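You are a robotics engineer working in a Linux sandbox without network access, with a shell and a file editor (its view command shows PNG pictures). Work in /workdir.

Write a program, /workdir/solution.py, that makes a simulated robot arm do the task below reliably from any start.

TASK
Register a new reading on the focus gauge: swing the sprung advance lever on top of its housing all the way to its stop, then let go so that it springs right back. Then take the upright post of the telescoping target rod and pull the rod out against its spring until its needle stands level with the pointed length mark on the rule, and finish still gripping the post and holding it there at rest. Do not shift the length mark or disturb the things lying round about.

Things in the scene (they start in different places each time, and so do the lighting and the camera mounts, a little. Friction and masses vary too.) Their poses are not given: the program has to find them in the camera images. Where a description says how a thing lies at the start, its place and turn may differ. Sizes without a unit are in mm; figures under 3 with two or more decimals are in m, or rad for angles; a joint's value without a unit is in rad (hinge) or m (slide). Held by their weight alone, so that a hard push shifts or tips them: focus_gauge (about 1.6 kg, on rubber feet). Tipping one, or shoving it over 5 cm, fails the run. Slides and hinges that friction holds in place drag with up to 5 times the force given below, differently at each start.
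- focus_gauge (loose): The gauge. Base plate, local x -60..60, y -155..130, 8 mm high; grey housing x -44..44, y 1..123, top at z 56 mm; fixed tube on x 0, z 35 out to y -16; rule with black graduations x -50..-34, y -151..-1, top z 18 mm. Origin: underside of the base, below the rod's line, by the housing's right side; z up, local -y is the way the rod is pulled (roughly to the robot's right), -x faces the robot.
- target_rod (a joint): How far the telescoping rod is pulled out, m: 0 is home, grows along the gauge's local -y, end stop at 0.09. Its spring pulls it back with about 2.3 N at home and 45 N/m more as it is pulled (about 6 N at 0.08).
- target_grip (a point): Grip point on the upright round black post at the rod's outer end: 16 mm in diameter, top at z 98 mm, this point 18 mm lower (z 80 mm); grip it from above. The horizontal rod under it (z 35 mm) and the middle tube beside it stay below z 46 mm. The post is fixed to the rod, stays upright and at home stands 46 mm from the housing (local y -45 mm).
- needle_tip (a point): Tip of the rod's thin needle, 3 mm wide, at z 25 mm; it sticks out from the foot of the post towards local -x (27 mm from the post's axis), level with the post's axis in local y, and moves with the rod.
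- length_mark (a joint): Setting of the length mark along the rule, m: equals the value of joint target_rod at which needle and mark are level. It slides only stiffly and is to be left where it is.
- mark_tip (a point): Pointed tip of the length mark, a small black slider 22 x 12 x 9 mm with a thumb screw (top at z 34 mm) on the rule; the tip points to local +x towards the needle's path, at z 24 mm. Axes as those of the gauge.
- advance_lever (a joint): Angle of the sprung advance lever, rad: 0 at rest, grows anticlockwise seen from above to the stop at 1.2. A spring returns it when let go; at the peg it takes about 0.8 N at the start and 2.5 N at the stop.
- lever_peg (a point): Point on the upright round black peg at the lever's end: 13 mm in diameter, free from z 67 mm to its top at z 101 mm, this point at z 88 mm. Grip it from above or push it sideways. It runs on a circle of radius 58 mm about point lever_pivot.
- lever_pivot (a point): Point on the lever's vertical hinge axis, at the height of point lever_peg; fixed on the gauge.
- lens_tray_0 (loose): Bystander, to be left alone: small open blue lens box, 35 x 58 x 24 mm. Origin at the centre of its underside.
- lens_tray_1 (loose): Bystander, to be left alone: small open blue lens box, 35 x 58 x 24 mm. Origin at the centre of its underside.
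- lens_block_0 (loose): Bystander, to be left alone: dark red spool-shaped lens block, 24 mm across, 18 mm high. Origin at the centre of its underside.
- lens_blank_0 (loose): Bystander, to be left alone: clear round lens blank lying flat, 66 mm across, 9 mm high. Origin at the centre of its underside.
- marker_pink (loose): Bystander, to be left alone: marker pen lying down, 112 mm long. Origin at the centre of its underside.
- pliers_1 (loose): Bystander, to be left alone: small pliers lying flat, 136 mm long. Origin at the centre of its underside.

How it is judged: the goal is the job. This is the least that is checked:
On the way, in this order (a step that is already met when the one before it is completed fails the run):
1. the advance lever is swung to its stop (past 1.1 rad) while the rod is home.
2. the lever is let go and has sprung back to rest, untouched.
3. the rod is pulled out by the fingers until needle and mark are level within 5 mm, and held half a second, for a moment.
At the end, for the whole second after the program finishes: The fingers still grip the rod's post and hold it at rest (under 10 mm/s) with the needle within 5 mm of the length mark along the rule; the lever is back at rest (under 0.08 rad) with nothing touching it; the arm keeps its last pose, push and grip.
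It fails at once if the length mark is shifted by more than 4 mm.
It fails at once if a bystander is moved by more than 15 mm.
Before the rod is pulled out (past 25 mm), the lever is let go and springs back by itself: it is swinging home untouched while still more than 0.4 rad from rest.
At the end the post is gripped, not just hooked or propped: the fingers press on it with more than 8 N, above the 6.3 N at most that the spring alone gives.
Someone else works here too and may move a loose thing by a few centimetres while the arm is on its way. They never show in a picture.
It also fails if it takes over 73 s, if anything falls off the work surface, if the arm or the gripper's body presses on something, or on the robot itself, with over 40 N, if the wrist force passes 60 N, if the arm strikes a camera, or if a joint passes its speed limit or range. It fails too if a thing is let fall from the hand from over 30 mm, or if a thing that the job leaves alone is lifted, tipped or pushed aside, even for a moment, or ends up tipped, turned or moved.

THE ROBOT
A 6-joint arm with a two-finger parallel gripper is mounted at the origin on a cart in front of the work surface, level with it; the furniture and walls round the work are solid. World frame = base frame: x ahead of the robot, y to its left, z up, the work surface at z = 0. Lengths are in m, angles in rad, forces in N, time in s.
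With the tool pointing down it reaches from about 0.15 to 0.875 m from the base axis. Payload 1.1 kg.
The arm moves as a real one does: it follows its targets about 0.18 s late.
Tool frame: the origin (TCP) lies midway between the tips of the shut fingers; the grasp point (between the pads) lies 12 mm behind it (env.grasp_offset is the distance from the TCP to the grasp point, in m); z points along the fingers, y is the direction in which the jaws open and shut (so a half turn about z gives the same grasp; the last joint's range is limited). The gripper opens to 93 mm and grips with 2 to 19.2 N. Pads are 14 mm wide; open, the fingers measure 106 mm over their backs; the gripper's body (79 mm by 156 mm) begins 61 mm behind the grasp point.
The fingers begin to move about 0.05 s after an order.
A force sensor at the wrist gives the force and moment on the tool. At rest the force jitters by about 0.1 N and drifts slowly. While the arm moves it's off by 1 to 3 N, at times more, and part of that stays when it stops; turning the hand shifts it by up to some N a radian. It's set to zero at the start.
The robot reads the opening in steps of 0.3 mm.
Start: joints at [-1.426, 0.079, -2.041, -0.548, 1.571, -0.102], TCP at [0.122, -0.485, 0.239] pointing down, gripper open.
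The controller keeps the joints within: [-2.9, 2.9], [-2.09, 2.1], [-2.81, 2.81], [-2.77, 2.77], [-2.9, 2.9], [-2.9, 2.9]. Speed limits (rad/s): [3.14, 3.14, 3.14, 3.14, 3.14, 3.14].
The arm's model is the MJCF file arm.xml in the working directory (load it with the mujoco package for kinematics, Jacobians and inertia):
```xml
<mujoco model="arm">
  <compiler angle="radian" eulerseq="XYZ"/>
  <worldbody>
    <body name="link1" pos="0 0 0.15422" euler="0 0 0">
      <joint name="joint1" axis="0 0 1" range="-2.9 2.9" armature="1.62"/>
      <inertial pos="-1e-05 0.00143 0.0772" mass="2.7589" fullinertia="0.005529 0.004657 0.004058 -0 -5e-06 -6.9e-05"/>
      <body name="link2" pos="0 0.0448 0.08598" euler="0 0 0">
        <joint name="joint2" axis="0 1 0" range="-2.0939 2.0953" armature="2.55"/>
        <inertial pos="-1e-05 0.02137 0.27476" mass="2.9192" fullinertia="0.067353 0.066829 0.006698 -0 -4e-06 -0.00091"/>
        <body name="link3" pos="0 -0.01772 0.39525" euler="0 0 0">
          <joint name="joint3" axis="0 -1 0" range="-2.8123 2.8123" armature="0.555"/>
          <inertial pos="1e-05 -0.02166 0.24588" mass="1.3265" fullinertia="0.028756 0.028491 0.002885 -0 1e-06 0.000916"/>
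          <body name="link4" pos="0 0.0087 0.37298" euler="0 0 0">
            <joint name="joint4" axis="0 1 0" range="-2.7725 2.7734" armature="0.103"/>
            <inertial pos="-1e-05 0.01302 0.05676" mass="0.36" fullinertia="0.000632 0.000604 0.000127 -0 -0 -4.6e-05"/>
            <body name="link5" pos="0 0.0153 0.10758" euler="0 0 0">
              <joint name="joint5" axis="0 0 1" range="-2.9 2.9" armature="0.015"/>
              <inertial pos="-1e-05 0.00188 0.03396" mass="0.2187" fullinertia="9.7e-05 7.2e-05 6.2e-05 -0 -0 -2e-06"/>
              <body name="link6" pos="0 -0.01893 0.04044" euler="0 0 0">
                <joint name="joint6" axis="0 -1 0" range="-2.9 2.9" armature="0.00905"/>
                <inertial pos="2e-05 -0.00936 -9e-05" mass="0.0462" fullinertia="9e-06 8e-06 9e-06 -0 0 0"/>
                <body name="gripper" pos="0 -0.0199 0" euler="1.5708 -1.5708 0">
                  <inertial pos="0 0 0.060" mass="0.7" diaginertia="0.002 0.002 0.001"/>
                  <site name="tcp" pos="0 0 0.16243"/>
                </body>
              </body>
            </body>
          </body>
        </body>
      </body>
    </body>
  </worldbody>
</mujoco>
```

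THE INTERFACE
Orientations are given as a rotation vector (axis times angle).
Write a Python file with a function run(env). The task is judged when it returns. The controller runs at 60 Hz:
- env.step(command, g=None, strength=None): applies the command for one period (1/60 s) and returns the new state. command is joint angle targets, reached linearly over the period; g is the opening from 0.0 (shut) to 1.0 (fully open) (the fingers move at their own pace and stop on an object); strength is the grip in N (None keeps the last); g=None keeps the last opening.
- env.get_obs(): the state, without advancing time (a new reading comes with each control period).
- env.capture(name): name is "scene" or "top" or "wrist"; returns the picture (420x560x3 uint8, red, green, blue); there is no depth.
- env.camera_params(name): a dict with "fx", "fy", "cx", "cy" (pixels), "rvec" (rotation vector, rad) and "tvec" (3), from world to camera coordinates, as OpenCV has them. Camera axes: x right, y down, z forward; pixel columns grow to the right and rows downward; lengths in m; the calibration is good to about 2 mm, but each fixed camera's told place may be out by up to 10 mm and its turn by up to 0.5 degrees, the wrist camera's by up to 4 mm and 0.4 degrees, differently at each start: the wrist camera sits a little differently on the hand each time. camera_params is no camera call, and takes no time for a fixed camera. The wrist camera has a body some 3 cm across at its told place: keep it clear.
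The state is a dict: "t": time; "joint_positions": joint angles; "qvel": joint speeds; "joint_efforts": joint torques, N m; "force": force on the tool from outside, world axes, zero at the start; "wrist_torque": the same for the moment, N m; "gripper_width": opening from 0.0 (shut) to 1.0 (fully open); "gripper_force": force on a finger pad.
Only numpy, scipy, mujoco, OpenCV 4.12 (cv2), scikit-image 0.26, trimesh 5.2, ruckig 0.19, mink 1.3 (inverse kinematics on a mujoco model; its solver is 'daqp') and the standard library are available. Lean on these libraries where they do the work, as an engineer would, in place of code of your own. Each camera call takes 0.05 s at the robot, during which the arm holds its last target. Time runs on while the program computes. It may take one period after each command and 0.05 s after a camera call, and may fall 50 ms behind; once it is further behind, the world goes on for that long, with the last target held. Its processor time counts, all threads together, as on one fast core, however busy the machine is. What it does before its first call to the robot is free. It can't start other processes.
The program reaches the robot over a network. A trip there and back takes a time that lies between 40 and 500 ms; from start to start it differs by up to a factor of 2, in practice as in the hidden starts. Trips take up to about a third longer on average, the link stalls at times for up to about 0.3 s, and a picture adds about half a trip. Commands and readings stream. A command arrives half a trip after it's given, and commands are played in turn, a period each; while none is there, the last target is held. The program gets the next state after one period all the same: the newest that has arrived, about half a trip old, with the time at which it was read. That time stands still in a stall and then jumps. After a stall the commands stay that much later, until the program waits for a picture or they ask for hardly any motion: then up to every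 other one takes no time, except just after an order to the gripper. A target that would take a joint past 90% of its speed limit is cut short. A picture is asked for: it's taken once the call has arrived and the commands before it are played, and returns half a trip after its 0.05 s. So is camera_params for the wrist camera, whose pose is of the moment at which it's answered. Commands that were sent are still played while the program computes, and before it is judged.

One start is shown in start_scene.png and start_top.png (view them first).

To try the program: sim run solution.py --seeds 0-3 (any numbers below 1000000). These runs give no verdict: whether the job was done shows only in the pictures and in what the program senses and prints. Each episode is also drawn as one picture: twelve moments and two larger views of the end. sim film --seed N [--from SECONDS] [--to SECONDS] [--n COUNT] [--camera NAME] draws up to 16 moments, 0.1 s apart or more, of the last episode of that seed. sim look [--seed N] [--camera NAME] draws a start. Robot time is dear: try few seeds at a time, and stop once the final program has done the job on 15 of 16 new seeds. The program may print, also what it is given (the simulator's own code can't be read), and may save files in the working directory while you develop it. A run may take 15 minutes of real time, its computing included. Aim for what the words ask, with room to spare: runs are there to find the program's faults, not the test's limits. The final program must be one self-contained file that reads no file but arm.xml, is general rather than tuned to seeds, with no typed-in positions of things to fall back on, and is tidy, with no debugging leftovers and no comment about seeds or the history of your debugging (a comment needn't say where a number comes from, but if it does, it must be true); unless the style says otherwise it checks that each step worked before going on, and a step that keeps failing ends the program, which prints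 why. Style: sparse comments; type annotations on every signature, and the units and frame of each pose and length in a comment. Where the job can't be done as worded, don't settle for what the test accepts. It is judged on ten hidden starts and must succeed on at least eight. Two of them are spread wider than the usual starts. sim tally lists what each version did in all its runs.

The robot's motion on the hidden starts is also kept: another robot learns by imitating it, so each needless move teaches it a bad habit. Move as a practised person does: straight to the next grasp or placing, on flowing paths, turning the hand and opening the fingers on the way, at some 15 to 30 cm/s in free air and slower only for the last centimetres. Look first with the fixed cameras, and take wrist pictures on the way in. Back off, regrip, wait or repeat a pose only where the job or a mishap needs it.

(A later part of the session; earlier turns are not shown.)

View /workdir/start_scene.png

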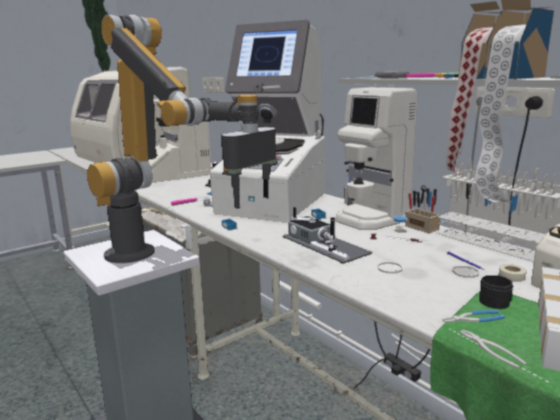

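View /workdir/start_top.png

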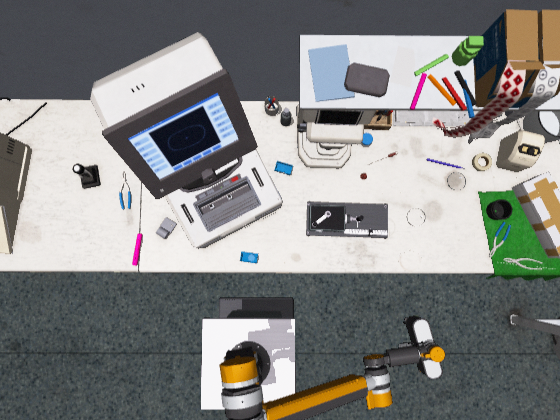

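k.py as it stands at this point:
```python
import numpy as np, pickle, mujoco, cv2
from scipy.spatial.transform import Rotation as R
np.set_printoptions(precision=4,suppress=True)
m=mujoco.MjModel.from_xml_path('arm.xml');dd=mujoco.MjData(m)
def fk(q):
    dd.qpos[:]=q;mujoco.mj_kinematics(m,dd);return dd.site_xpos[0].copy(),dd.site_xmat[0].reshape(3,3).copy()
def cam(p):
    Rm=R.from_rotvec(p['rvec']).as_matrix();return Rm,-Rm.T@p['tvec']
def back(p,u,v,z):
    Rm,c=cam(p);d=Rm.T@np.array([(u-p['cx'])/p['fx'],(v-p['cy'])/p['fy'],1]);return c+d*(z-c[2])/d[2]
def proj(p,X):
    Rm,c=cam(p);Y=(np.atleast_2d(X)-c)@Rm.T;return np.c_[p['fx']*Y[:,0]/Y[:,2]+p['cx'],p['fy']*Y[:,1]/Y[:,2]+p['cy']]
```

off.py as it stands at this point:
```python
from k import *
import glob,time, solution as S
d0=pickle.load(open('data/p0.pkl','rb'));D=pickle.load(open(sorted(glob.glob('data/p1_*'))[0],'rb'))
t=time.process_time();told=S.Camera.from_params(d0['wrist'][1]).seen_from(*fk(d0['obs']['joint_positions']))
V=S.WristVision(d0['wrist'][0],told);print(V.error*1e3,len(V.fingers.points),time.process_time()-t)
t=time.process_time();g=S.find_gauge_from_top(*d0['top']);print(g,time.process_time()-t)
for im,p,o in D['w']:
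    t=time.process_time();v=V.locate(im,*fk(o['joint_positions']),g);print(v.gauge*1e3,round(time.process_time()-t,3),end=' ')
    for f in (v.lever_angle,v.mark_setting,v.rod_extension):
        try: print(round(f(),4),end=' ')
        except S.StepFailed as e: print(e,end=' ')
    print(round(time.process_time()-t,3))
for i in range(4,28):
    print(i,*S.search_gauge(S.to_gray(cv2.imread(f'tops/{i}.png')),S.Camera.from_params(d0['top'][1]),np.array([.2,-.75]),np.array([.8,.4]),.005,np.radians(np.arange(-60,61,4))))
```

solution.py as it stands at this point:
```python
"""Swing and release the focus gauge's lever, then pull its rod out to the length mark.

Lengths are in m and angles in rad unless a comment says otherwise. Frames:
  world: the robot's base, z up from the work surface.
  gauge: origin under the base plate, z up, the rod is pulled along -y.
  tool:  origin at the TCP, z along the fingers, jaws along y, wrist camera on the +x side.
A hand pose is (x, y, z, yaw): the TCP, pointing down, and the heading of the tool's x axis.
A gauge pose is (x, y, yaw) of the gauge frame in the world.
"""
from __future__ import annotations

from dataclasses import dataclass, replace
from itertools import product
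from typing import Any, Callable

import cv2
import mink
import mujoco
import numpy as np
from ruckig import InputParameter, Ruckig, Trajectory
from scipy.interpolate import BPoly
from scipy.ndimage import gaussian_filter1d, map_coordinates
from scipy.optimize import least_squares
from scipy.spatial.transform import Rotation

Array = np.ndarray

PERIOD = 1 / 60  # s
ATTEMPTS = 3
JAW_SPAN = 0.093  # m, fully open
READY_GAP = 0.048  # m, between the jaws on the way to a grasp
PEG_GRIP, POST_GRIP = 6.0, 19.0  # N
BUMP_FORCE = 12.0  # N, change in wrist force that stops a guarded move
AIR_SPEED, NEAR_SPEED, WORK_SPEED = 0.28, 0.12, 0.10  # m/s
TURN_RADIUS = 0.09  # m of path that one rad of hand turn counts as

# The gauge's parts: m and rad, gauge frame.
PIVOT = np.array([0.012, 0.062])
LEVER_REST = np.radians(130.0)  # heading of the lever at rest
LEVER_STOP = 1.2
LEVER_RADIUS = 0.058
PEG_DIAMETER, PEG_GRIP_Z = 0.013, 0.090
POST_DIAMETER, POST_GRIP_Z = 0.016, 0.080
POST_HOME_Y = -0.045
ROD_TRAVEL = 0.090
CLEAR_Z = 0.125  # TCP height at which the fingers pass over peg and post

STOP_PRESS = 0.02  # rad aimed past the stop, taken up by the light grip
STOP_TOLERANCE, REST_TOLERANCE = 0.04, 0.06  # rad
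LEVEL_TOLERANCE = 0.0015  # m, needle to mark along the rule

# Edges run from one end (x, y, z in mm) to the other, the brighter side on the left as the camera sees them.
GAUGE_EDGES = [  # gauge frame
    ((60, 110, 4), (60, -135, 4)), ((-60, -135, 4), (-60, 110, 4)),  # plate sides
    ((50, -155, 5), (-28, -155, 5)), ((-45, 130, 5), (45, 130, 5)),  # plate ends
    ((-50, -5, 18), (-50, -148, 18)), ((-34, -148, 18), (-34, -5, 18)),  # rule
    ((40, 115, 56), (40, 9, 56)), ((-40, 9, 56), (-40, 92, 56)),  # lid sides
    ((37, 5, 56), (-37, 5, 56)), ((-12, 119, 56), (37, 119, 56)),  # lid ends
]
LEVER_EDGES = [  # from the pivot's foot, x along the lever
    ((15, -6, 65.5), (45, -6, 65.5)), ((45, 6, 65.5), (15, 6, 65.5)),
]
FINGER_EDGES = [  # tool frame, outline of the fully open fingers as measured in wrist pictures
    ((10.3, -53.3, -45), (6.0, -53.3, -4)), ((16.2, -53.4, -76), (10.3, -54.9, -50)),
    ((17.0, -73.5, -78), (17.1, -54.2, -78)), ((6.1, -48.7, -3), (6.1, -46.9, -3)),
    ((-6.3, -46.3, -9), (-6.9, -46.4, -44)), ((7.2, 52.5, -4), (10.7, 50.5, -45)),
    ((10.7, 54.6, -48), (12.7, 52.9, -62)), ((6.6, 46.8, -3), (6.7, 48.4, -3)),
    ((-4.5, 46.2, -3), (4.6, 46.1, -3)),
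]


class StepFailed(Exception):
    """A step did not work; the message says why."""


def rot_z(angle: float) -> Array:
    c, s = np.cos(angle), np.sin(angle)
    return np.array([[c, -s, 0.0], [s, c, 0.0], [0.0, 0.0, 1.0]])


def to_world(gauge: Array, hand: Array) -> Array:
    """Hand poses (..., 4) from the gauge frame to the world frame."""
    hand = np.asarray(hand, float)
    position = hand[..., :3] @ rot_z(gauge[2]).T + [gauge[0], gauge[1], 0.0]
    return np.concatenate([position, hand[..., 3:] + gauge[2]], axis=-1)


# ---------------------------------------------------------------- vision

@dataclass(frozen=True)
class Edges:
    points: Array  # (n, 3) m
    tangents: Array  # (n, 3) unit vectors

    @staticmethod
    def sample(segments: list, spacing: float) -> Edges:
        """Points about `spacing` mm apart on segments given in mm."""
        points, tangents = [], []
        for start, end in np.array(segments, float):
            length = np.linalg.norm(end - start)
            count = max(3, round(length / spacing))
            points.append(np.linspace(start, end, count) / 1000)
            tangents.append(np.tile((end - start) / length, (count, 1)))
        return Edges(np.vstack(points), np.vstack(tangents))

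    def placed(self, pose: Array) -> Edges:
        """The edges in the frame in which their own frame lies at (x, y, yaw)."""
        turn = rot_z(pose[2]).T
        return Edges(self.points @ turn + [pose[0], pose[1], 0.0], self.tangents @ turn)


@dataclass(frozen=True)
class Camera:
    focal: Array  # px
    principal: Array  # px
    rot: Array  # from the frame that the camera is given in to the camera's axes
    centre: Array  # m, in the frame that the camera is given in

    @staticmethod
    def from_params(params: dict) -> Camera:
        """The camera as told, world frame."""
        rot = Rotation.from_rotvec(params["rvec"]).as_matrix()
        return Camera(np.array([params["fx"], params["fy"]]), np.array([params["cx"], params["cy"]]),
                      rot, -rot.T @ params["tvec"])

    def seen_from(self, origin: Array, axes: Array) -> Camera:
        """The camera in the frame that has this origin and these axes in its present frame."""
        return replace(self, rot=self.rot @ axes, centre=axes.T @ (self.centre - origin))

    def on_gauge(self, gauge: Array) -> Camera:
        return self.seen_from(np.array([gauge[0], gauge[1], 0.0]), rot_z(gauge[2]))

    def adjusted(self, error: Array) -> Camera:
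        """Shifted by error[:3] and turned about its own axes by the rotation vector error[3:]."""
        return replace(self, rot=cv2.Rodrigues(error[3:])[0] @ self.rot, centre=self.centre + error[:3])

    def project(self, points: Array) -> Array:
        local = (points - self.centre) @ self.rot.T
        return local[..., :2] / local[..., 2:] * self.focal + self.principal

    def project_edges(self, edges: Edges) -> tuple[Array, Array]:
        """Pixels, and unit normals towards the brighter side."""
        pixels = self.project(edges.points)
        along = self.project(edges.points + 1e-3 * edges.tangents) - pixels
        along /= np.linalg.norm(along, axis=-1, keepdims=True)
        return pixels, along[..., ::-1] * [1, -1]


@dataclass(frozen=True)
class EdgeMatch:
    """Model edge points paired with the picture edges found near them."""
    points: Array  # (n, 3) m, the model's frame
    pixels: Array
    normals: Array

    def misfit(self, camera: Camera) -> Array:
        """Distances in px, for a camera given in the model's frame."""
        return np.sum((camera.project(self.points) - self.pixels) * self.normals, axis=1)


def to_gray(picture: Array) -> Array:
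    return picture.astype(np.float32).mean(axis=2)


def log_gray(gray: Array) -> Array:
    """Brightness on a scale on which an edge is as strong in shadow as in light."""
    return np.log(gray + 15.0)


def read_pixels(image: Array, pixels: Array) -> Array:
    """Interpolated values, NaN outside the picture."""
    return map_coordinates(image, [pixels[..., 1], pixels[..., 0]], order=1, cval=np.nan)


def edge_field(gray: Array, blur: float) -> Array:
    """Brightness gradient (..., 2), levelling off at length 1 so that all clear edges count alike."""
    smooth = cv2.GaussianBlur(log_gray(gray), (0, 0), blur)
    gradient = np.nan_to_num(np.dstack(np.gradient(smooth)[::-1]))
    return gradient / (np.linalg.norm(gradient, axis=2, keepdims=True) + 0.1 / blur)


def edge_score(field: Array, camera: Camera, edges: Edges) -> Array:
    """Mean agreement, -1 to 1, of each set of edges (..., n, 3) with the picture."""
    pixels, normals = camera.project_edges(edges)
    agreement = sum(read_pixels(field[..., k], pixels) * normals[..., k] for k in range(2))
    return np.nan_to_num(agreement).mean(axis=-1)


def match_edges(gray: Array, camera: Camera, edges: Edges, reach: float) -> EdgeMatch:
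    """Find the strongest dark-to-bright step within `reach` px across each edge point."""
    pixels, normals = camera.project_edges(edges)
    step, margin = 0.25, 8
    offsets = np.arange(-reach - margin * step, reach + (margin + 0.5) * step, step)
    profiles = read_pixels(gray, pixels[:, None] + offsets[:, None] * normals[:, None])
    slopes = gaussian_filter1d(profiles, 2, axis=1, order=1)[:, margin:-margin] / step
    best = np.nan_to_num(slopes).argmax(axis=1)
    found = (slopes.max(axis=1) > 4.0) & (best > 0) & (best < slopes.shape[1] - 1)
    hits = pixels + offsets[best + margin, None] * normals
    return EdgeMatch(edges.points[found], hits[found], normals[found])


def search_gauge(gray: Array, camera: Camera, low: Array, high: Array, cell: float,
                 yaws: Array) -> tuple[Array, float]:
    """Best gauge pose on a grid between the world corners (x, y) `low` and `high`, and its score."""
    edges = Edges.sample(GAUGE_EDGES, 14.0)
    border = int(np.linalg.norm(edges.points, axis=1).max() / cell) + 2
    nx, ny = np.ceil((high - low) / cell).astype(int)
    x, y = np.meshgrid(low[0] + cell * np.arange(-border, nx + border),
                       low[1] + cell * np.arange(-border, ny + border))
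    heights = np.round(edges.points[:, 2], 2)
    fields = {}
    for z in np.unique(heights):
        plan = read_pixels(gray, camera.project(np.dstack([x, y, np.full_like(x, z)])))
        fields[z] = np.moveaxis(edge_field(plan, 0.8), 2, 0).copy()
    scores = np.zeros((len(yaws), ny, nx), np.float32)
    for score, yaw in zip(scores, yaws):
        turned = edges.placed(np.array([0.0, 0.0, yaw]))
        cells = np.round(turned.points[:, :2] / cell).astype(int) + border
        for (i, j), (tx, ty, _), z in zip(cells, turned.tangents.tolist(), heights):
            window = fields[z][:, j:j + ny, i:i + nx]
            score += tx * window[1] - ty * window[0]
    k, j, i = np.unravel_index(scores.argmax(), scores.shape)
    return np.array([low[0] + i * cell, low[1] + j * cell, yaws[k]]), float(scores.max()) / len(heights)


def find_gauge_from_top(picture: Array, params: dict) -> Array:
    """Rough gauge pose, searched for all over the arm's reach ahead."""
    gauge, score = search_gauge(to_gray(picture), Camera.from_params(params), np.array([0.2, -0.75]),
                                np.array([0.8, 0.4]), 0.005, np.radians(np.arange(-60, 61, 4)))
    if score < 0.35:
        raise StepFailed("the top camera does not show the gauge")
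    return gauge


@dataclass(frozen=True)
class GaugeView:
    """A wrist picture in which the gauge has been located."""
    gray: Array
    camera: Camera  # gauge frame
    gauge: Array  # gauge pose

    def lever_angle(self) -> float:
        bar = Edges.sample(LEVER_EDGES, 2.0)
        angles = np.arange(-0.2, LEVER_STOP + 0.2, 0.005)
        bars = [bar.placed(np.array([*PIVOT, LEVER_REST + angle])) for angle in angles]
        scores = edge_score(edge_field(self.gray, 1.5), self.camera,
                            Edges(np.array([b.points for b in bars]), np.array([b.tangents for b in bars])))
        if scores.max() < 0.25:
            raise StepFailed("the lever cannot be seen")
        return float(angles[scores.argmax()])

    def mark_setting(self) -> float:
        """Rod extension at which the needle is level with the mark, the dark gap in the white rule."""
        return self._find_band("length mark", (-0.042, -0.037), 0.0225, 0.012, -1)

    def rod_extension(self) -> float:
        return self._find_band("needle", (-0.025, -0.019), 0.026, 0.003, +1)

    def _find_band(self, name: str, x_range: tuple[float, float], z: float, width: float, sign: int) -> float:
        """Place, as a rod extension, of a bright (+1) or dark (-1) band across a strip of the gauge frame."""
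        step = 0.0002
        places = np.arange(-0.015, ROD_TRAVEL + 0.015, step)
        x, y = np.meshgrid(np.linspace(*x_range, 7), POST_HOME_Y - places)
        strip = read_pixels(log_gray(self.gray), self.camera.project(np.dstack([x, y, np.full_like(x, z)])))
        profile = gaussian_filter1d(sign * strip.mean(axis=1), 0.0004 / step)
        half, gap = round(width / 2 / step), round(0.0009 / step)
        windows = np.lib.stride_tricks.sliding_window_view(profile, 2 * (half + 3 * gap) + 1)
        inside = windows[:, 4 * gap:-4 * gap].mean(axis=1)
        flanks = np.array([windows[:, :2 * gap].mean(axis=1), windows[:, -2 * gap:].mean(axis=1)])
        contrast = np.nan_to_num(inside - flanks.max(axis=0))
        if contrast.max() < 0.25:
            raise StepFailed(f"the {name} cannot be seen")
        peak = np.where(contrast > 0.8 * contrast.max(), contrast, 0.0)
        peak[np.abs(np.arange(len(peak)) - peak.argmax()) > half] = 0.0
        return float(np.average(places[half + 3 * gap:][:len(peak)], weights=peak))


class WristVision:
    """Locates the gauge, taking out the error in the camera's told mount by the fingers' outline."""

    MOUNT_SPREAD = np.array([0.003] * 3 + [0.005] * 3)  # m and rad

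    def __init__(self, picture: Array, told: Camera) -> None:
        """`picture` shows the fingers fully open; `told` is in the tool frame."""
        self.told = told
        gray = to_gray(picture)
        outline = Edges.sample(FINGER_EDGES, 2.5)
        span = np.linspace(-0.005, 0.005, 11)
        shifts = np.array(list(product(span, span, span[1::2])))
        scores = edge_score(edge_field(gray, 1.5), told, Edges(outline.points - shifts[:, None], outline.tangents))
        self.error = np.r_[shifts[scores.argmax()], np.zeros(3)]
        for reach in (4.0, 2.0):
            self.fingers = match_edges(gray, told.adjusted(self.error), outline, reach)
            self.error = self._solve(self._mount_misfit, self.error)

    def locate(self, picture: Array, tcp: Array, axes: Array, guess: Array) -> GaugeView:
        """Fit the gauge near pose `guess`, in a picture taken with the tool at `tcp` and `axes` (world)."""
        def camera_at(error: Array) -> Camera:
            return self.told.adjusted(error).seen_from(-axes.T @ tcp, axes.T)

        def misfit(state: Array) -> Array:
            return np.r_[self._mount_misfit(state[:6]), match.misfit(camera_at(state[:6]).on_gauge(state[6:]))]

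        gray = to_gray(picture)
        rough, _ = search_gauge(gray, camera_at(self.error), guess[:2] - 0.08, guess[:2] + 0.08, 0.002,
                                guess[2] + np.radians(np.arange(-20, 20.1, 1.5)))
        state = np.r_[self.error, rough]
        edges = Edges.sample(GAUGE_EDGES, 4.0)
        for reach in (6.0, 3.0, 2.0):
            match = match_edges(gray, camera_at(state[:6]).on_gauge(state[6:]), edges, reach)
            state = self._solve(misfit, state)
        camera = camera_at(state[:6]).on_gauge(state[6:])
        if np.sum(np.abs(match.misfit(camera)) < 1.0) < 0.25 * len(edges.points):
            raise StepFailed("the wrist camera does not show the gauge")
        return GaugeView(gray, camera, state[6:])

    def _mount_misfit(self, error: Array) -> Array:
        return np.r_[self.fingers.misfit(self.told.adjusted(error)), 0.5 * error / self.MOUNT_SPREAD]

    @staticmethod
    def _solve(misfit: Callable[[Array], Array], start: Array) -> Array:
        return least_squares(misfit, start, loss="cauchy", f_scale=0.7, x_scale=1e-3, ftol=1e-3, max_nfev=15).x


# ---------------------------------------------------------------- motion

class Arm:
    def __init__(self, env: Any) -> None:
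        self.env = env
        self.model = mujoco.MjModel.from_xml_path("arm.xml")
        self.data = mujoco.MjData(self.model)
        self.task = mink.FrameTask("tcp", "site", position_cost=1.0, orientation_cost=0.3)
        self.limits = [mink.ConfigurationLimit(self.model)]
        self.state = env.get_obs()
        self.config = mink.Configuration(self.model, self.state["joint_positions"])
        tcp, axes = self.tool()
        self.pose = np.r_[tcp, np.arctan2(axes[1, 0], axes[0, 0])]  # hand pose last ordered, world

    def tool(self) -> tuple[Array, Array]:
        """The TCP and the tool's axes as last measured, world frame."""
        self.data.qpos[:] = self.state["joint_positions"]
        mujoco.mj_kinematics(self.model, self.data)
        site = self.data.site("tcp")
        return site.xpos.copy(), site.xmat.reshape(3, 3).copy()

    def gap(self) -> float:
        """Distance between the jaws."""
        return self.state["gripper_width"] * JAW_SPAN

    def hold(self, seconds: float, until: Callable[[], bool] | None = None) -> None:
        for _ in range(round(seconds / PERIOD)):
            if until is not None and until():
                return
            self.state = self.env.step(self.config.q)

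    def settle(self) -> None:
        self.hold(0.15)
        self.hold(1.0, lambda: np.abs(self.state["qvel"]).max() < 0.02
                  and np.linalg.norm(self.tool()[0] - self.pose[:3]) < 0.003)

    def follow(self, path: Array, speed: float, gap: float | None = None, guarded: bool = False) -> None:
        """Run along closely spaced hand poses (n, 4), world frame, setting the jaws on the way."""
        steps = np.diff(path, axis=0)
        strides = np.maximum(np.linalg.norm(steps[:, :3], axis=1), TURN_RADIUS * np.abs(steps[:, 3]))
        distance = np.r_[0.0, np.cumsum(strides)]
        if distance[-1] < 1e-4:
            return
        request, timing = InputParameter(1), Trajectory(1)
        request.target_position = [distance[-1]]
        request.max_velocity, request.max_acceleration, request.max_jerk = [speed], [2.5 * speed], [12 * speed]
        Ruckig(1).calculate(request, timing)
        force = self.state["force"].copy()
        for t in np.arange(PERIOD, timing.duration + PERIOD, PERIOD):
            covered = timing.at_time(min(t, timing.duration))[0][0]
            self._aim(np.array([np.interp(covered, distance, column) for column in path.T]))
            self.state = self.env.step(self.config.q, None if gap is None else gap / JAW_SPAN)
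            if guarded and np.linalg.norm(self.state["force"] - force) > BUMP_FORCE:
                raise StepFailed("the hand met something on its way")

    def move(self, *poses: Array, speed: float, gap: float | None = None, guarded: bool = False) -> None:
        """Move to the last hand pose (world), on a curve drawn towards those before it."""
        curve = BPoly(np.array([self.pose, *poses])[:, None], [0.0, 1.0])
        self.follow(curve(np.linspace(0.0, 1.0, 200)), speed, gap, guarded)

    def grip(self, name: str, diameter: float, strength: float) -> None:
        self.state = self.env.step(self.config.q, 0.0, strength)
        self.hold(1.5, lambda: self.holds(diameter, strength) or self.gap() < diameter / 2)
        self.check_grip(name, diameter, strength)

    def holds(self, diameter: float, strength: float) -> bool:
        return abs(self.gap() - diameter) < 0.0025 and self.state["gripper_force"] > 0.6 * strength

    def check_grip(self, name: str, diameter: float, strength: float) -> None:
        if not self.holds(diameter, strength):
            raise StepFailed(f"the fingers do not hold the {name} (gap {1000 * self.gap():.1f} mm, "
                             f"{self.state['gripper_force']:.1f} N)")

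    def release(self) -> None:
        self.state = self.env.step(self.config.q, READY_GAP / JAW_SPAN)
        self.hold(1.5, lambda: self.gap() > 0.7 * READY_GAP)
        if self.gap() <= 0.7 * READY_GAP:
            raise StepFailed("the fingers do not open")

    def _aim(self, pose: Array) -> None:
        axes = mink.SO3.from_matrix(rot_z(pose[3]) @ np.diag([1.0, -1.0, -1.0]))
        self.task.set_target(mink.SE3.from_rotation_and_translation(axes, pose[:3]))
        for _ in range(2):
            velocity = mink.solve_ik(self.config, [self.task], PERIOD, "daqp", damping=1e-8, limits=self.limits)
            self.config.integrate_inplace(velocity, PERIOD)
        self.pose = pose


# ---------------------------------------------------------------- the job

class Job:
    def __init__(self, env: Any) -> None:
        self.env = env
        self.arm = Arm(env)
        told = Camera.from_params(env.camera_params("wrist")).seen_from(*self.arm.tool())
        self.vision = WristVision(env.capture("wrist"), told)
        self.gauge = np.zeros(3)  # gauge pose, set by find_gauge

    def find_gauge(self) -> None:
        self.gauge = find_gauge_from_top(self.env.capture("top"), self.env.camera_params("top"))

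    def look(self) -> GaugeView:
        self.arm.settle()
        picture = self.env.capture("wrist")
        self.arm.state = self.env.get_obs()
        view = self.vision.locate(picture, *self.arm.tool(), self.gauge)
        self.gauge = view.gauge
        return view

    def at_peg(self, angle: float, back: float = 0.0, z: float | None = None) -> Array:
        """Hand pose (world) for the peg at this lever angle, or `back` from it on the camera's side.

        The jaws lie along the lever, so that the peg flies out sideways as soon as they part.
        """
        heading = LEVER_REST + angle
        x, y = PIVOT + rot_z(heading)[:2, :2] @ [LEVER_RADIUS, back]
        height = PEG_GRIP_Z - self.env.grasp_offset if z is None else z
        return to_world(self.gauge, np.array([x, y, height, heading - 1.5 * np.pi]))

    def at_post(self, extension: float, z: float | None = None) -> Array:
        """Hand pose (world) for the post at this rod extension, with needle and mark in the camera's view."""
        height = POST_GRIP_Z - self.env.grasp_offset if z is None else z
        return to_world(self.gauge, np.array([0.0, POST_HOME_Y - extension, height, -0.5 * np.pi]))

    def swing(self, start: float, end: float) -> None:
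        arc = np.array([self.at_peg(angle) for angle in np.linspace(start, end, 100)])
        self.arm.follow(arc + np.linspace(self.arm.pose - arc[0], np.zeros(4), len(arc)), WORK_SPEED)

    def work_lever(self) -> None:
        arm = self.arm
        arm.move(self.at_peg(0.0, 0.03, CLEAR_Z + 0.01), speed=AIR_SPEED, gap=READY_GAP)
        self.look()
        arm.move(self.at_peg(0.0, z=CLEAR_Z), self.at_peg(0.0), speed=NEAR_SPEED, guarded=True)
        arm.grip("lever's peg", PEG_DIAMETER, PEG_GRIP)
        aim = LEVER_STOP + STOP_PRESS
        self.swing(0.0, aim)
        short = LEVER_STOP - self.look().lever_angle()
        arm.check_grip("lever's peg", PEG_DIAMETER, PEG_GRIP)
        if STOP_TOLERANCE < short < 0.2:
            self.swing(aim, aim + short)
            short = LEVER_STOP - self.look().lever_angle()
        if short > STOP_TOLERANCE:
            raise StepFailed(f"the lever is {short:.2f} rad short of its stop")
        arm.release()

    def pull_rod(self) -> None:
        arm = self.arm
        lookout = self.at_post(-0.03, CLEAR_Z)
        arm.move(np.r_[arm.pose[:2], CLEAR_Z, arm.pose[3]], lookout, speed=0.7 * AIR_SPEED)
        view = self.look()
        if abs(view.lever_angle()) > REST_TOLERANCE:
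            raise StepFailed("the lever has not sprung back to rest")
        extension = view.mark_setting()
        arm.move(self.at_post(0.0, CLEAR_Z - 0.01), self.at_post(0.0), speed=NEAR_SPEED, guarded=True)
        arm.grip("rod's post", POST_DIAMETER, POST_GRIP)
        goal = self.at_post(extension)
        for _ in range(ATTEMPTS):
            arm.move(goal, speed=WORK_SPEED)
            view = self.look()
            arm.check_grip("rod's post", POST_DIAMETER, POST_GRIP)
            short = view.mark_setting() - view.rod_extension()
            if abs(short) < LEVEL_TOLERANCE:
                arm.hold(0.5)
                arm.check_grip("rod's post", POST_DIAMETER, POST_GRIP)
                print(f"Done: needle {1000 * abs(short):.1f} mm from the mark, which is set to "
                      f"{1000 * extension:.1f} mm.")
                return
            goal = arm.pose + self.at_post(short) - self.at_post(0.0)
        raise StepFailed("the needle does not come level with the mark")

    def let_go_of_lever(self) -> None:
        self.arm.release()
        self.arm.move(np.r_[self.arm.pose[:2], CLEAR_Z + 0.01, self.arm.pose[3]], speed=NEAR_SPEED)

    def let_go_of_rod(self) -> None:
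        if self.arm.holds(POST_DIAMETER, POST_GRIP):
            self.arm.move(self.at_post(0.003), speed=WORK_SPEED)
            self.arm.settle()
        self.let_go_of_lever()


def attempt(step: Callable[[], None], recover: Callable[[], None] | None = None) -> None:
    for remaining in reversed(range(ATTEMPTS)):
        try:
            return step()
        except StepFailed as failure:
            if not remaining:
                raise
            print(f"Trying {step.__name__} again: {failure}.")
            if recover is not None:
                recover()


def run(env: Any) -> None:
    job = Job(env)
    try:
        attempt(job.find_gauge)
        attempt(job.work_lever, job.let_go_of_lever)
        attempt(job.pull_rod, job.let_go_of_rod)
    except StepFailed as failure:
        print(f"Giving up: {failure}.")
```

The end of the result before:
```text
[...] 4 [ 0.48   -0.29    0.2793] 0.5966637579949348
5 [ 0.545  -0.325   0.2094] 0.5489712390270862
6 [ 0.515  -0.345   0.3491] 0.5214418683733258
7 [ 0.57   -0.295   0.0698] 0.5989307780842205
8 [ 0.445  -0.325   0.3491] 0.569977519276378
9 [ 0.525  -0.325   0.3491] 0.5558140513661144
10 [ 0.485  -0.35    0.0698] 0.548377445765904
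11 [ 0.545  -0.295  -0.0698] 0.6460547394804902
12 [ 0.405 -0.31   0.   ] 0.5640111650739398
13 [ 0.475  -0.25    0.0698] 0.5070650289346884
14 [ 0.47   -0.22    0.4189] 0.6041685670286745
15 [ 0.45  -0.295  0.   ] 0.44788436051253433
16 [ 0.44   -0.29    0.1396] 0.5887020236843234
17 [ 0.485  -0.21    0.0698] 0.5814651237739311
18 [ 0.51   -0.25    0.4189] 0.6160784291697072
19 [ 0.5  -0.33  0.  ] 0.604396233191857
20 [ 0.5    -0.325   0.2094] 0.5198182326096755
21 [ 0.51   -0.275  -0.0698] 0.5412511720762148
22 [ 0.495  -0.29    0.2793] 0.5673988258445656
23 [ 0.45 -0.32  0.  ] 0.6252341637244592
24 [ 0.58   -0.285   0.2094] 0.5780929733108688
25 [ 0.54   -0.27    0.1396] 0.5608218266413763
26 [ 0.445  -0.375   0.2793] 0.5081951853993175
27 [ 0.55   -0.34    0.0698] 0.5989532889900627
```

```bash
cd /workdir; python - <<'E'
import cProfile,pstats,os
exec(open('off.py').read().split('for im,p,o')[0])
im,p,o=D['w'][3]
cProfile.run("V.locate(im,*fk(o['joint_positions']),g)",'/tmp/pr');pstats.Stats('/tmp/pr').sort_stats('cumtime').print_stats(14)
E
cat > wrap.py <<'E'

import pickle, time
_run=run
class _Env:
    def __init__(s,e): s.e=e; s.grasp_offset=e.grasp_offset; s.log=[]; s.pics=[]; s.par={}
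    def step(s,q,g=None,st=None):
        o=s.e.step(q,g,st); s.log.append((np.array(q),g,o)); return o
    def get_obs(s): return s.e.get_obs()
    def capture(s,n):
        im=s.e.capture(n); s.pics.append((n,im,s.e.get_obs())); return im
    def camera_params(s,n): s.par[n]=s.e.camera_params(n); return s.par[n]
def _trace(c,n,f):
    g=getattr(c,n)
    def h(*a,**k):
        r=g(*a,**k); print('  ',n,f(r,a),'t=%.2f'%_E.e.get_obs()['t']); return r
    h.__name__=n; setattr(c,n,h)
_trace(Job,'look',lambda r,a:np.round(r.gauge*1e3,1))
_trace(Job,'find_gauge',lambda r,a:(np.round(a[0].gauge*1e3,1),np.round(a[0].vision.error*1e3,1),len(a[0].vision.fingers.points)))
for _n in ('lever_angle','mark_setting','rod_extension'): _trace(GaugeView,_n,lambda r,a:round(r,4))
def run(env):
    global _E
    _E=_Env(env)
    try:
        _run(_E)
        if EXTRA:
            for _ in range(90): _E.step(_E.log[-1][0])
            _E.capture('wrist')
    finally: pickle.dump((_E.log,_E.pics,_E.par),open('data/r_%d.pkl'%int(time.time()*10),'wb'))
E
(cat solution.py; echo EXTRA=1; cat wrap.py) > dev.py; sim run dev.py --seeds 0
```

```text
[ 1.7079 -2.1047  0.5491 -0.5322 -3.7722 -0.8622] 81 0.08877876899999992
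[ 0.505  -0.345  -0.0698] 0.23552394100000007
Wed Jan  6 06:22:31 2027    /tmp/pr

         30751 function calls (30734 primitive calls) in 0.262 seconds

   Ordered by: cumulative time
   List reduced from 279 to 14 due to restriction <14>

   ncalls  tottime  percall  cumtime  percall filename:lineno(function)
        1    0.000    0.000    0.264    0.264 {built-in method builtins.exec}
        1    0.000    0.000    0.264    0.264 <string>:1(<module>)
        1    0.000    0.000    0.264    0.264 /workdir/solution.py:296(locate)
        1    0.072    0.072    0.126    0.126 /workdir/solution.py:202(search_gauge)
        3    0.000    0.000    0.115    0.038 /workdir/solution.py:320(_solve)
      174    0.002    0.000    0.078    0.000 /workdir/solution.py:301(misfit)


seed 0: ran (38.8 s, 0.58 s of it while the program computed)
  peaks (forces smoothed over 0.04 s; joint_speed as a share of its limit): {'wrist_N': 16.46, 'joint_speed': 0.44}
  printed:
       find_gauge (array([ 505. , -345. ,  -69.8]), array([ 1.7, -2. ,  0.5, -0.9, -3. , -1.3]), 81) t=0.41
       look [ 500.  -345.7  -40.2] t=3.10
       look [ 500.  -345.5  -36.6] t=6.83
       lever_angle 1.235 t=6.83
       look [ 500.2 -346.2  -40.9] t=8.65
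       lever_angle 0.025 t=8.65
       mark_setting 0.068 t=8.65
       look [ 499.9 -346.6  -35.8] t=11.86
       mark_setting 0.067 t=11.86
       rod_extension 0.0303 t=11.86
       look [ 501.5 -356.4  -26.6] t=14.23
       mark_setting 0.067 t=14.23
       rod_extension 0.052 t=14.23
       look [ 501.4 -371.4  -27.1] t=16.34
       mark_setting 0.0669 t=16.34
       rod_extension 0.0895 t=16.34
    Trying pull_rod again: the needle does not come level with the mark.
       look [ 501.9 -370.4  -28.3] t=20.72
       lever_angle 0.025 t=20.72
       mark_setting 0.0678 t=20.72
       look [ 501.7 -371.1  -25.8] t=23.83
       mark_setting 0.0669 t=23.83
       rod_extension 0.0308 t=23.83
       look [ 503.5 -380.5  -12.8] t=26.19
       mark_setting 0.0669 t=26.19
       rod_extension 0.0896 t=26.19
       look [ 503.4 -380.3  -12. ] t=28.41
       mark_setting 0.0669 t=28.41
       rod_extension 0.0705 t=28.41
    Trying pull_rod again: the needle does not come level with the mark.
       look [ 503.8 -380.   -15.1] t=32.62
       lever_angle 0.025 t=32.62
       mark_setting 0.0679 t=32.62
    Giving up: the wrist camera does not show the gauge.
seed 0 drawn, picture: /workdir/pics/film_3_0.png
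1 run
```

```bash
cd /workdir; cat > show.py <<'E'
from k import *
import glob,sys
f=sorted(glob.glob('data/r_*'))[int(sys.argv[1])];log,pics,par=pickle.load(open(f,'rb'))
im=[p[1][...,::-1] for p in pics if p[0]=='wrist'][1:7];im+=[im[0]*0]*(6-len(im))
cv2.imwrite('pics/z.png',np.vstack([np.hstack(im[:3]),np.hstack(im[3:])]))
if len(sys.argv)>2:
  for q,g,o in log[::6]:
    if o['t']<float(sys.argv[2]): print('%.2f'%o['t'],np.round(fk(q)[0]*1e3,1),np.round((fk(o['joint_positions'])[0]-fk(q)[0])*1e3,1),np.round(o['force'],1),'%.1f %.1f'%(o['gripper_width']*93,o['gripper_force']))
E
python show.py -1 14.5
```

View /workdir/pics/z.png

```text
0.42 [ 122.1 -484.7  238.1] [ 0. -0.  0.] [-0.1  0.   0. ] 92.9 0.0
0.53 [ 122.9 -484.2  237.9] [-0.7 -0.5  0.2] [-0.  -0.  -0.1] 92.9 0.0
0.62 [ 126.7 -481.6  236.7] [-4.6 -3.2  1.4] [-0.2  0.  -0.1] 74.6 0.0
0.72 [ 135.9 -475.4  234. ] [-13.2  -9.5   4.4] [-0.4 -0.3  0. ] 52.6 0.0
0.82 [ 150.6 -465.4  229.5] [-24.9 -17.3   7.4] [-0.9 -0.3  0.2] 48.4 0.0
0.93 [ 170.3 -452.2  223.5] [-37.1 -25.4  11. ] [-0.6 -0.4 -0.6] 48.1 0.0
1.02 [ 192.5 -437.2  216.8] [-46.7 -32.2  14. ] [1.  0.5 0. ] 48.1 0.0
1.12 [ 215. -422.  210.] [-51.8 -35.9  15.6] [-0.4  0.4  0. ] 48.1 0.0
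1.23 [ 237.5 -406.8  203.2] [-53.8 -37.5  16.3] [ 0.2  0.  -0.1] 48.1 0.0
1.32 [ 260.  -391.6  196.4] [-54.4 -38.   16.9] [-0.8  0.  -0.5] 48.1 0.0
1.43 [ 282.5 -376.4  189.6] [-54.4 -38.4  18.1] [ 0.3 -0.4 -1.3] 48.1 0.0
1.52 [ 305.1 -361.2  182.8] [-54.5 -38.5  18.3] [-0.4  0.5  0.3] 48.1 0.0
1.62 [ 327.6 -346.   176. ] [-54.5 -38.5  18.3] [0.4 0.8 1. ] 48.1 0.0
1.73 [ 350.1 -330.9  169.1] [-54.5 -38.6  18.3] [ 0.8  0.6 -0.5] 48.1 0.0
1.82 [ 372.6 -315.7  162.3] [-54.6 -38.4  18.2] [ 0.5 -0.1  0.3] 48.1 0.0
1.93 [ 395.1 -300.5  155.5] [-55.2 -37.7  17.3] [ 1.6  0.2 -0.2] 48.1 0.0
2.02 [ 417.1 -285.6  148.9] [-54.7 -37.4  17.2] [ 1.3 -0.1 -0.6] 48.1 0.0
2.12 [ 436.4 -272.6  143. ] [-51.5 -35.3  16.3] [-0.3 -0.1  0.1] 48.1 0.0
2.23 [ 450.5 -263.1  138.8] [-43.8 -30.   13.9] [ 0.  -0.7  0.4] 48.1 0.0
2.33 [ 459.  -257.3  136.2] [-32.6 -22.2  10.3] [1.  0.5 0.3] 48.1 0.0
2.42 [ 462.4 -255.1  135.2] [-20.2 -13.5   6.4] [ 1.  -0.2 -0.8] 48.1 0.0
2.52 [ 462.9 -254.7  135. ] [-10.1  -6.2   3.1] [ 0.3 -0.6 -0.1] 48.1 0.0
2.62 [ 462.9 -254.7  135. ] [-4.3 -2.1  1.2] [ 1.  -0.7 -0.3] 48.1 0.0
2.73 [ 462.9 -254.7  135. ] [-1.7 -0.7  0.6] [ 0.7 -0.4 -0.8] 48.1 0.0
2.83 [ 462.9 -254.7  135. ] [-0.8 -0.4  0.4] [ 0.5 -0.6 -0.1] 48.1 0.0
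3.13 [ 462.9 -254.7  135. ] [-0.2 -0.2  0.1] [ 0.7 -0.6 -0.3] 48.1 0.0
3.23 [ 463.3 -254.3  134.8] [-0.5 -0.5  0.3] [ 0.8 -0.8 -0.4] 48.1 0.0
3.33 [ 464.8 -252.8  133.6] [-1.9 -2.   1.4] [ 0.8 -0.7 -0.2] 48.1 0.0
3.43 [ 467.9 -249.6  130.6] [-4.6 -4.8  4.3] [ 0.5 -0.7  0. ] 48.1 0.0
3.53 [ 471.8 -245.7  124.4] [-7.2 -7.5  9.5] [ 0.7 -0.4 -0.4] 48.1 0.0
3.63 [ 475.2 -242.2  115.2] [-8.  -8.4 16.3] [ 0.2 -1.  -0.7] 48.1 0.0
3.73 [ 477.4 -240.   104.6] [-6.7 -7.2 21.7] [ 0.6 -0.6  0.1] 48.1 0.0
3.83 [ 478.5 -238.9   94.4] [-4.2 -5.2 24.2] [ 1.  -0.8  0.4] 48.1 0.0
3.93 [ 478.9 -238.5   86.4] [-1.8 -3.3 22.9] [ 0.2 -0.1 -0.6] 48.1 0.0
4.03 [ 479.  -238.4   81.2] [-0.8 -1.6 17.6] [ 0.2 -0.2  0.3] 48.1 0.0
4.13 [ 479.  -238.4   79. ] [-0.4 -0.6 11.1] [ 0.9 -1.8 -0.2] 48.1 0.0
4.23 [ 479.  -238.4   78.5] [-0.2 -0.2  5.5] [ 0.8 -1.1 -0. ] 48.1 0.0
4.33 [ 479.  -238.4   78.5] [-0.1 -0.1  2.1] [ 0.4 -0.5 -0.3] 48.1 0.0
4.43 [ 479.  -238.4   78.5] [ 0.  -0.1  0.9] [ 0.4 -0.4 -0.3] 43.3 0.0
4.53 [ 479.  -238.4   78.5] [ 0.1 -0.1  0.5] [ 0.6 -0.5 -0.2] 18.3 0.0
4.63 [ 479.  -238.4   78.5] [ 0.2 -0.3  0.5] [ 1.  -1.6  0.3] 12.6 6.0
4.73 [ 478.6 -238.7   78.5] [0.6 0.  0.5] [ 1.1 -1.8  0.3] 12.6 6.0
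4.83 [ 477.2 -239.9   78.5] [2.1 1.2 0.5] [ 0.9 -2.   0.2] 12.6 6.0
4.93 [ 474.6 -242.2   78.5] [4.6 3.4 0.5] [ 1.7 -2.1  0.5] 12.6 6.0
5.03 [ 471.1 -245.7   78.5] [7.4 6.6 0.3] [-0.   0.1  6.1] 12.6 6.0
5.13 [ 467.3 -250.5   78.5] [9.5 9.9 0.2] [-1.9  1.7  7.6] 12.6 6.0
5.23 [ 463.9 -255.9   78.5] [10.  12.6  0.2] [-2.   2.6  9.6] 12.6 6.0
5.33 [ 461.1 -261.7   78.5] [ 9.2 14.6  0.1] [-4.1  4.7 11.3] 12.6 6.0
5.43 [ 458.9 -267.8   78.5] [ 7.7 15.8  0.1] [-6.2  5.8 13.3] 12.6 6.0
5.53 [ 457.4 -274.    78.5] [ 5.9 16.6 -0.1] [-6.2  5.1 12.2] 12.6 6.0
5.63 [ 456.6 -280.4   78.5] [ 3.9 17.3  0.1] [-2.6  3.2  5.7] 12.6 6.0
5.73 [ 456.6 -286.8   78.5] [ 1.9 17.6  0. ] [-3.   2.8  8.5] 12.6 6.0
5.83 [ 457.1 -292.7   78.5] [-0.1 16.9  0. ] [-4.6  2.8  8. ] 12.6 6.0
5.93 [ 458.  -297.2   78.5] [-1.6 14.9  0. ] [-5.   3.4  9.1] 12.6 6.0
6.03 [ 458.7 -300.1   78.5] [-2.3 11.6  0. ] [-5.8  2.4  8.4] 12.6 6.0
6.13 [ 459.1 -301.4   78.5] [-2.1  7.9  0. ] [-6.5  1.8  7.9] 12.6 6.0
6.23 [ 459.2 -301.8   78.5] [-1.6  4.6  0. ] [-6.3  1.5  7.7] 12.6 6.0
6.33 [ 459.2 -301.8   78.5] [-1.1  2.5  0. ] [-5.9  1.6  7.8] 12.6 6.0
6.43 [ 459.2 -301.8   78.5] [-0.8  1.5  0. ] [-5.8  1.6  7.3] 12.6 6.0
6.53 [ 459.2 -301.8   78.5] [-0.7  1.2  0. ] [-5.7  1.4  7.4] 12.6 6.0
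6.84 [ 459.2 -301.8   78.5] [-0.7  1.   0.1] [-5.7  1.8  7.1] 12.6 6.0
6.94 [ 459.2 -301.8   78.5] [-0.7  1.   0.1] [-5.7  1.7  7.1] 12.6 6.0
7.04 [ 459.2 -301.8   78.5] [-0.6  1.4 -0.8] [-0.3  0.2 -0.2] 31.0 0.0
7.14 [ 459.2 -301.8   78.7] [-0.3  1.2 -1. ] [-0.2  0.4  0.2] 46.0 0.0
7.24 [ 459.2 -301.8   80.9] [-0.  1. -3.] [ 0.1  0.5 -0.2] 47.8 0.0
7.34 [ 459.6 -302.4   87.2] [-0.5  1.3 -9.3] [ 0.   0.  -0.1] 48.1 0.0
7.44 [ 461.5 -305.1   97.9] [ -2.8   4.  -19.2] [-0.3  0.4 -0.7] 48.1 0.0
7.54 [ 466.7 -312.7  109.9] [ -7.6  10.9 -25.9] [-0.   0.9 -0.6] 48.1 0.0
7.64 [ 474.9 -324.7  118.5] [-13.8  20.3 -24.8] [-0.5  0.2 -0.5] 48.1 0.0
7.74 [ 483.9 -337.8  122.8] [-18.2  27.  -17.9] [-0.6  0.9  0.2] 48.1 0.0
7.84 [ 491.5 -348.9  124.5] [-18.7  28.   -9.5] [0.2 0.6 0.4] 48.1 0.0
7.94 [ 496.5 -356.3  124.9] [-15.4  23.3  -2.7] [-0.4  0.5  1. ] 48.1 0.0
8.04 [ 498.9 -359.7  125. ] [-10.4  15.8   0.3] [ 0.   0.2 -0.2] 48.1 0.0
8.14 [ 499.4 -360.5  125. ] [-5.4  8.2  1.4] [-0.4 -0.4  0.1] 48.1 0.0
8.24 [ 499.4 -360.5  125. ] [-2.1  3.3  1.6] [ 0.2 -0.1  0.3] 48.1 0.0
8.34 [ 499.4 -360.5  125. ] [-0.8  1.2  1.1] [-0.  -0.2  0.6] 48.1 0.0
8.44 [ 499.4 -360.5  125. ] [-0.3  0.5  0.6] [-0.2  0.1  0. ] 48.1 0.0
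8.70 [ 499.4 -360.6  125. ] [0.  0.1 0.2] [ 0.2  0.1 -0. ] 48.1 0.0
8.80 [ 499.4 -361.3  124.7] [0.  0.8 0.4] [0.2 0.1 0. ] 48.1 0.0
8.90 [ 499.3 -364.   123.7] [0.1 3.4 1.3] [ 0.   0.1 -0.1] 48.1 0.0
9.00 [ 499.1 -369.3  121. ] [0.3 8.  3.8] [ 0.  -0.   0.2] 48.1 0.0
9.10 [ 498.9 -376.2  115.7] [ 0.5 12.8  8.3] [-0.1  0.2  0. ] 48.1 0.0
9.20 [ 498.7 -382.8  107. ] [ 0.5 15.1 14.7] [ 0.3 -0.2 -0. ] 48.1 0.0
9.30 [ 498.5 -387.4   96.5] [ 0.6 13.6 20.8] [ 0.1 -0.1 -0.1] 48.1 0.0
9.40 [ 498.4 -389.9   86. ] [ 0.4  9.7 23.9] [-0.5 -0.2  0.8] 48.1 0.0
9.45 [ 498.4 -390.8   77.5] [ 0.2  7.9 27.7] [0.3 0.  0.6] 48.1 0.0
9.60 [ 498.4 -391.1   71.9] [-0.3  3.  18.2] [ 1.  -0.7  0.5] 48.1 0.0
9.70 [ 498.4 -391.1   69.2] [-0.2  1.5 14.2] [ 0.4 -0.  -0.1] 48.1 0.0
9.80 [ 498.4 -391.1   68.5] [0.1 0.6 9.2] [0.2 0.2 0.1] 48.1 0.0
9.90 [ 498.4 -391.1   68.5] [0.2 0.1 4.5] [-0.2  0.2 -0.2] 48.1 0.0
10.00 [ 498.4 -391.1   68.5] [ 0.4 -0.2  2. ] [ 0.1  0.  -0.2] 48.1 0.0
10.10 [ 498.4 -391.1   68.5] [ 0.5 -0.3  1.1] [0.1 0.1 0.2] 29.8 0.0
10.20 [ 498.4 -391.1   68.5] [-0.1 -0.8  0.9] [-4.7  1.9  6. ] 15.3 19.0
10.30 [ 498.4 -391.6   68.5] [-0.1 -0.3  0.9] [-4.6  2.4  5.7] 15.3 19.0
10.40 [ 498.3 -393.7   68.5] [-0.   1.7  0.9] [-4.7  2.5  5.4] 15.3 19.0
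10.50 [ 498.1 -398.1   68.5] [0.1 6.1 0.9] [-3.8  2.5  5.2] 15.3 19.0
10.60 [ 497.8 -405.1   68.5] [ 0.4 12.3  0.9] [-3.   2.6  5.1] 15.3 19.0
10.70 [ 497.4 -414.1   68.5] [ 0.6 18.4  0.9] [-3.   2.9  5.7] 15.3 19.0
10.80 [ 497.  -424.    68.5] [ 0.8 23.   0.9] [-4.2  2.7  5.5] 15.3 19.0
10.90 [ 496.6 -434.    68.5] [ 0.9 25.6  0.9] [-3.4  3.4  5.5] 15.3 19.0
11.00 [ 496.2 -443.3   68.5] [ 1.  26.   0.9] [-3.9  3.9  5.5] 15.3 19.0
11.10 [ 495.9 -450.8   68.5] [ 0.9 23.9  0.9] [-4.2  3.6  5.9] 15.3 19.0
11.20 [ 495.7 -455.8   68.5] [ 0.7 19.6  0.9] [-4.9  5.3  6. ] 15.3 19.0
11.30 [ 495.6 -458.3   68.5] [ 0.5 13.8  0.9] [-4.7  4.6  6.9] 15.3 19.0
11.40 [ 495.6 -459.    68.5] [0.3 8.1 0.8] [-4.2  5.   6.6] 15.3 19.0
11.50 [ 495.6 -459.1   68.5] [0.1 3.9 0.8] [-4.3  5.3  6.1] 15.3 19.0
11.60 [ 495.6 -459.1   68.5] [0.  1.8 0.8] [-4.4  5.5  6.9] 15.3 19.0
11.91 [ 495.6 -459.1   68.5] [-0.   0.7  0.8] [-4.4  5.5  6.9] 15.3 19.0
12.01 [ 495.6 -459.7   68.5] [-0.   1.3  0.8] [-4.3  5.4  6.6] 15.3 19.0
12.11 [ 495.5 -462.2   68.5] [0.1 3.7 0.8] [-4.3  5.6  6.8] 15.3 19.0
12.21 [ 495.3 -467.    68.5] [0.2 8.  0.8] [-4.7  5.7  7. ] 15.3 19.0
12.31 [ 495.1 -473.7   68.5] [ 0.4 12.8  0.8] [-4.9  6.1  7. ] 15.3 19.0
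12.41 [ 494.8 -481.    68.5] [ 0.5 16.2  0.8] [-5.6  6.6  6.7] 15.3 19.0
12.51 [ 494.6 -487.6   68.5] [ 0.5 17.2  0.8] [-5.4  7.2  7. ] 15.3 19.0
12.61 [ 494.4 -492.6   68.5] [ 0.4 15.5  0.8] [-5.7  7.2  7.6] 15.3 19.0
12.71 [ 494.3 -495.1   68.5] [ 1.1 12.5  0.8] [-3.5 12.6 11.2] 15.3 19.0
12.81 [ 494.3 -495.7   68.5] [2.6 9.5 0.8] [-1.1 12.6  8.5] 15.3 19.0
12.91 [ 494.3 -495.8   68.5] [3.1 6.5 0.8] [-0.5 11.6  8. ] 15.3 19.0
13.01 [ 494.3 -495.8   68.5] [3.2 5.  0.8] [-0.1 11.6  8.2] 15.3 19.0
13.11 [ 494.3 -495.8   68.5] [3.3 4.5 0.8] [-0.2 12.2  8.1] 15.3 19.0
13.21 [ 494.3 -495.8   68.5] [3.3 4.4 0.8] [-0.3 12.1  8.2] 15.3 19.0
13.31 [ 494.3 -495.8   68.5] [3.3 4.3 0.8] [-0.4 12.1  8.1] 15.3 19.0
13.41 [ 494.3 -495.8   68.5] [3.3 4.3 0.8] [-0.5 11.9  8.1] 15.3 19.0
13.51 [ 494.3 -495.8   68.5] [3.3 4.3 0.8] [-0.5 12.1  8.2] 15.3 19.0
13.61 [ 494.3 -495.8   68.5] [3.3 4.3 0.8] [-0.5 12.2  8.2] 15.3 19.0
13.71 [ 494.3 -495.8   68.5] [3.3 4.3 0.8] [-0.5 12.1  8.3] 15.3 19.0
13.81 [ 494.3 -495.8   68.5] [3.3 4.3 0.8] [-0.7 12.2  8.1] 15.3 19.0
13.91 [ 494.3 -495.8   68.5] [3.3 4.3 0.8] [-0.5 12.1  8.3] 15.3 19.0
14.01 [ 494.3 -495.8   68.5] [3.3 4.3 0.8] [-0.7 12.2  8.2] 15.3 19.0
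14.32 [ 494.3 -495.9   68.5] [3.3 4.4 0.8] [-0.6 12.2  8.2] 15.3 19.0
14.42 [ 494.3 -497.    68.5] [3.4 5.5 0.8] [-0.5 12.4  8.3] 15.3 19.0
```

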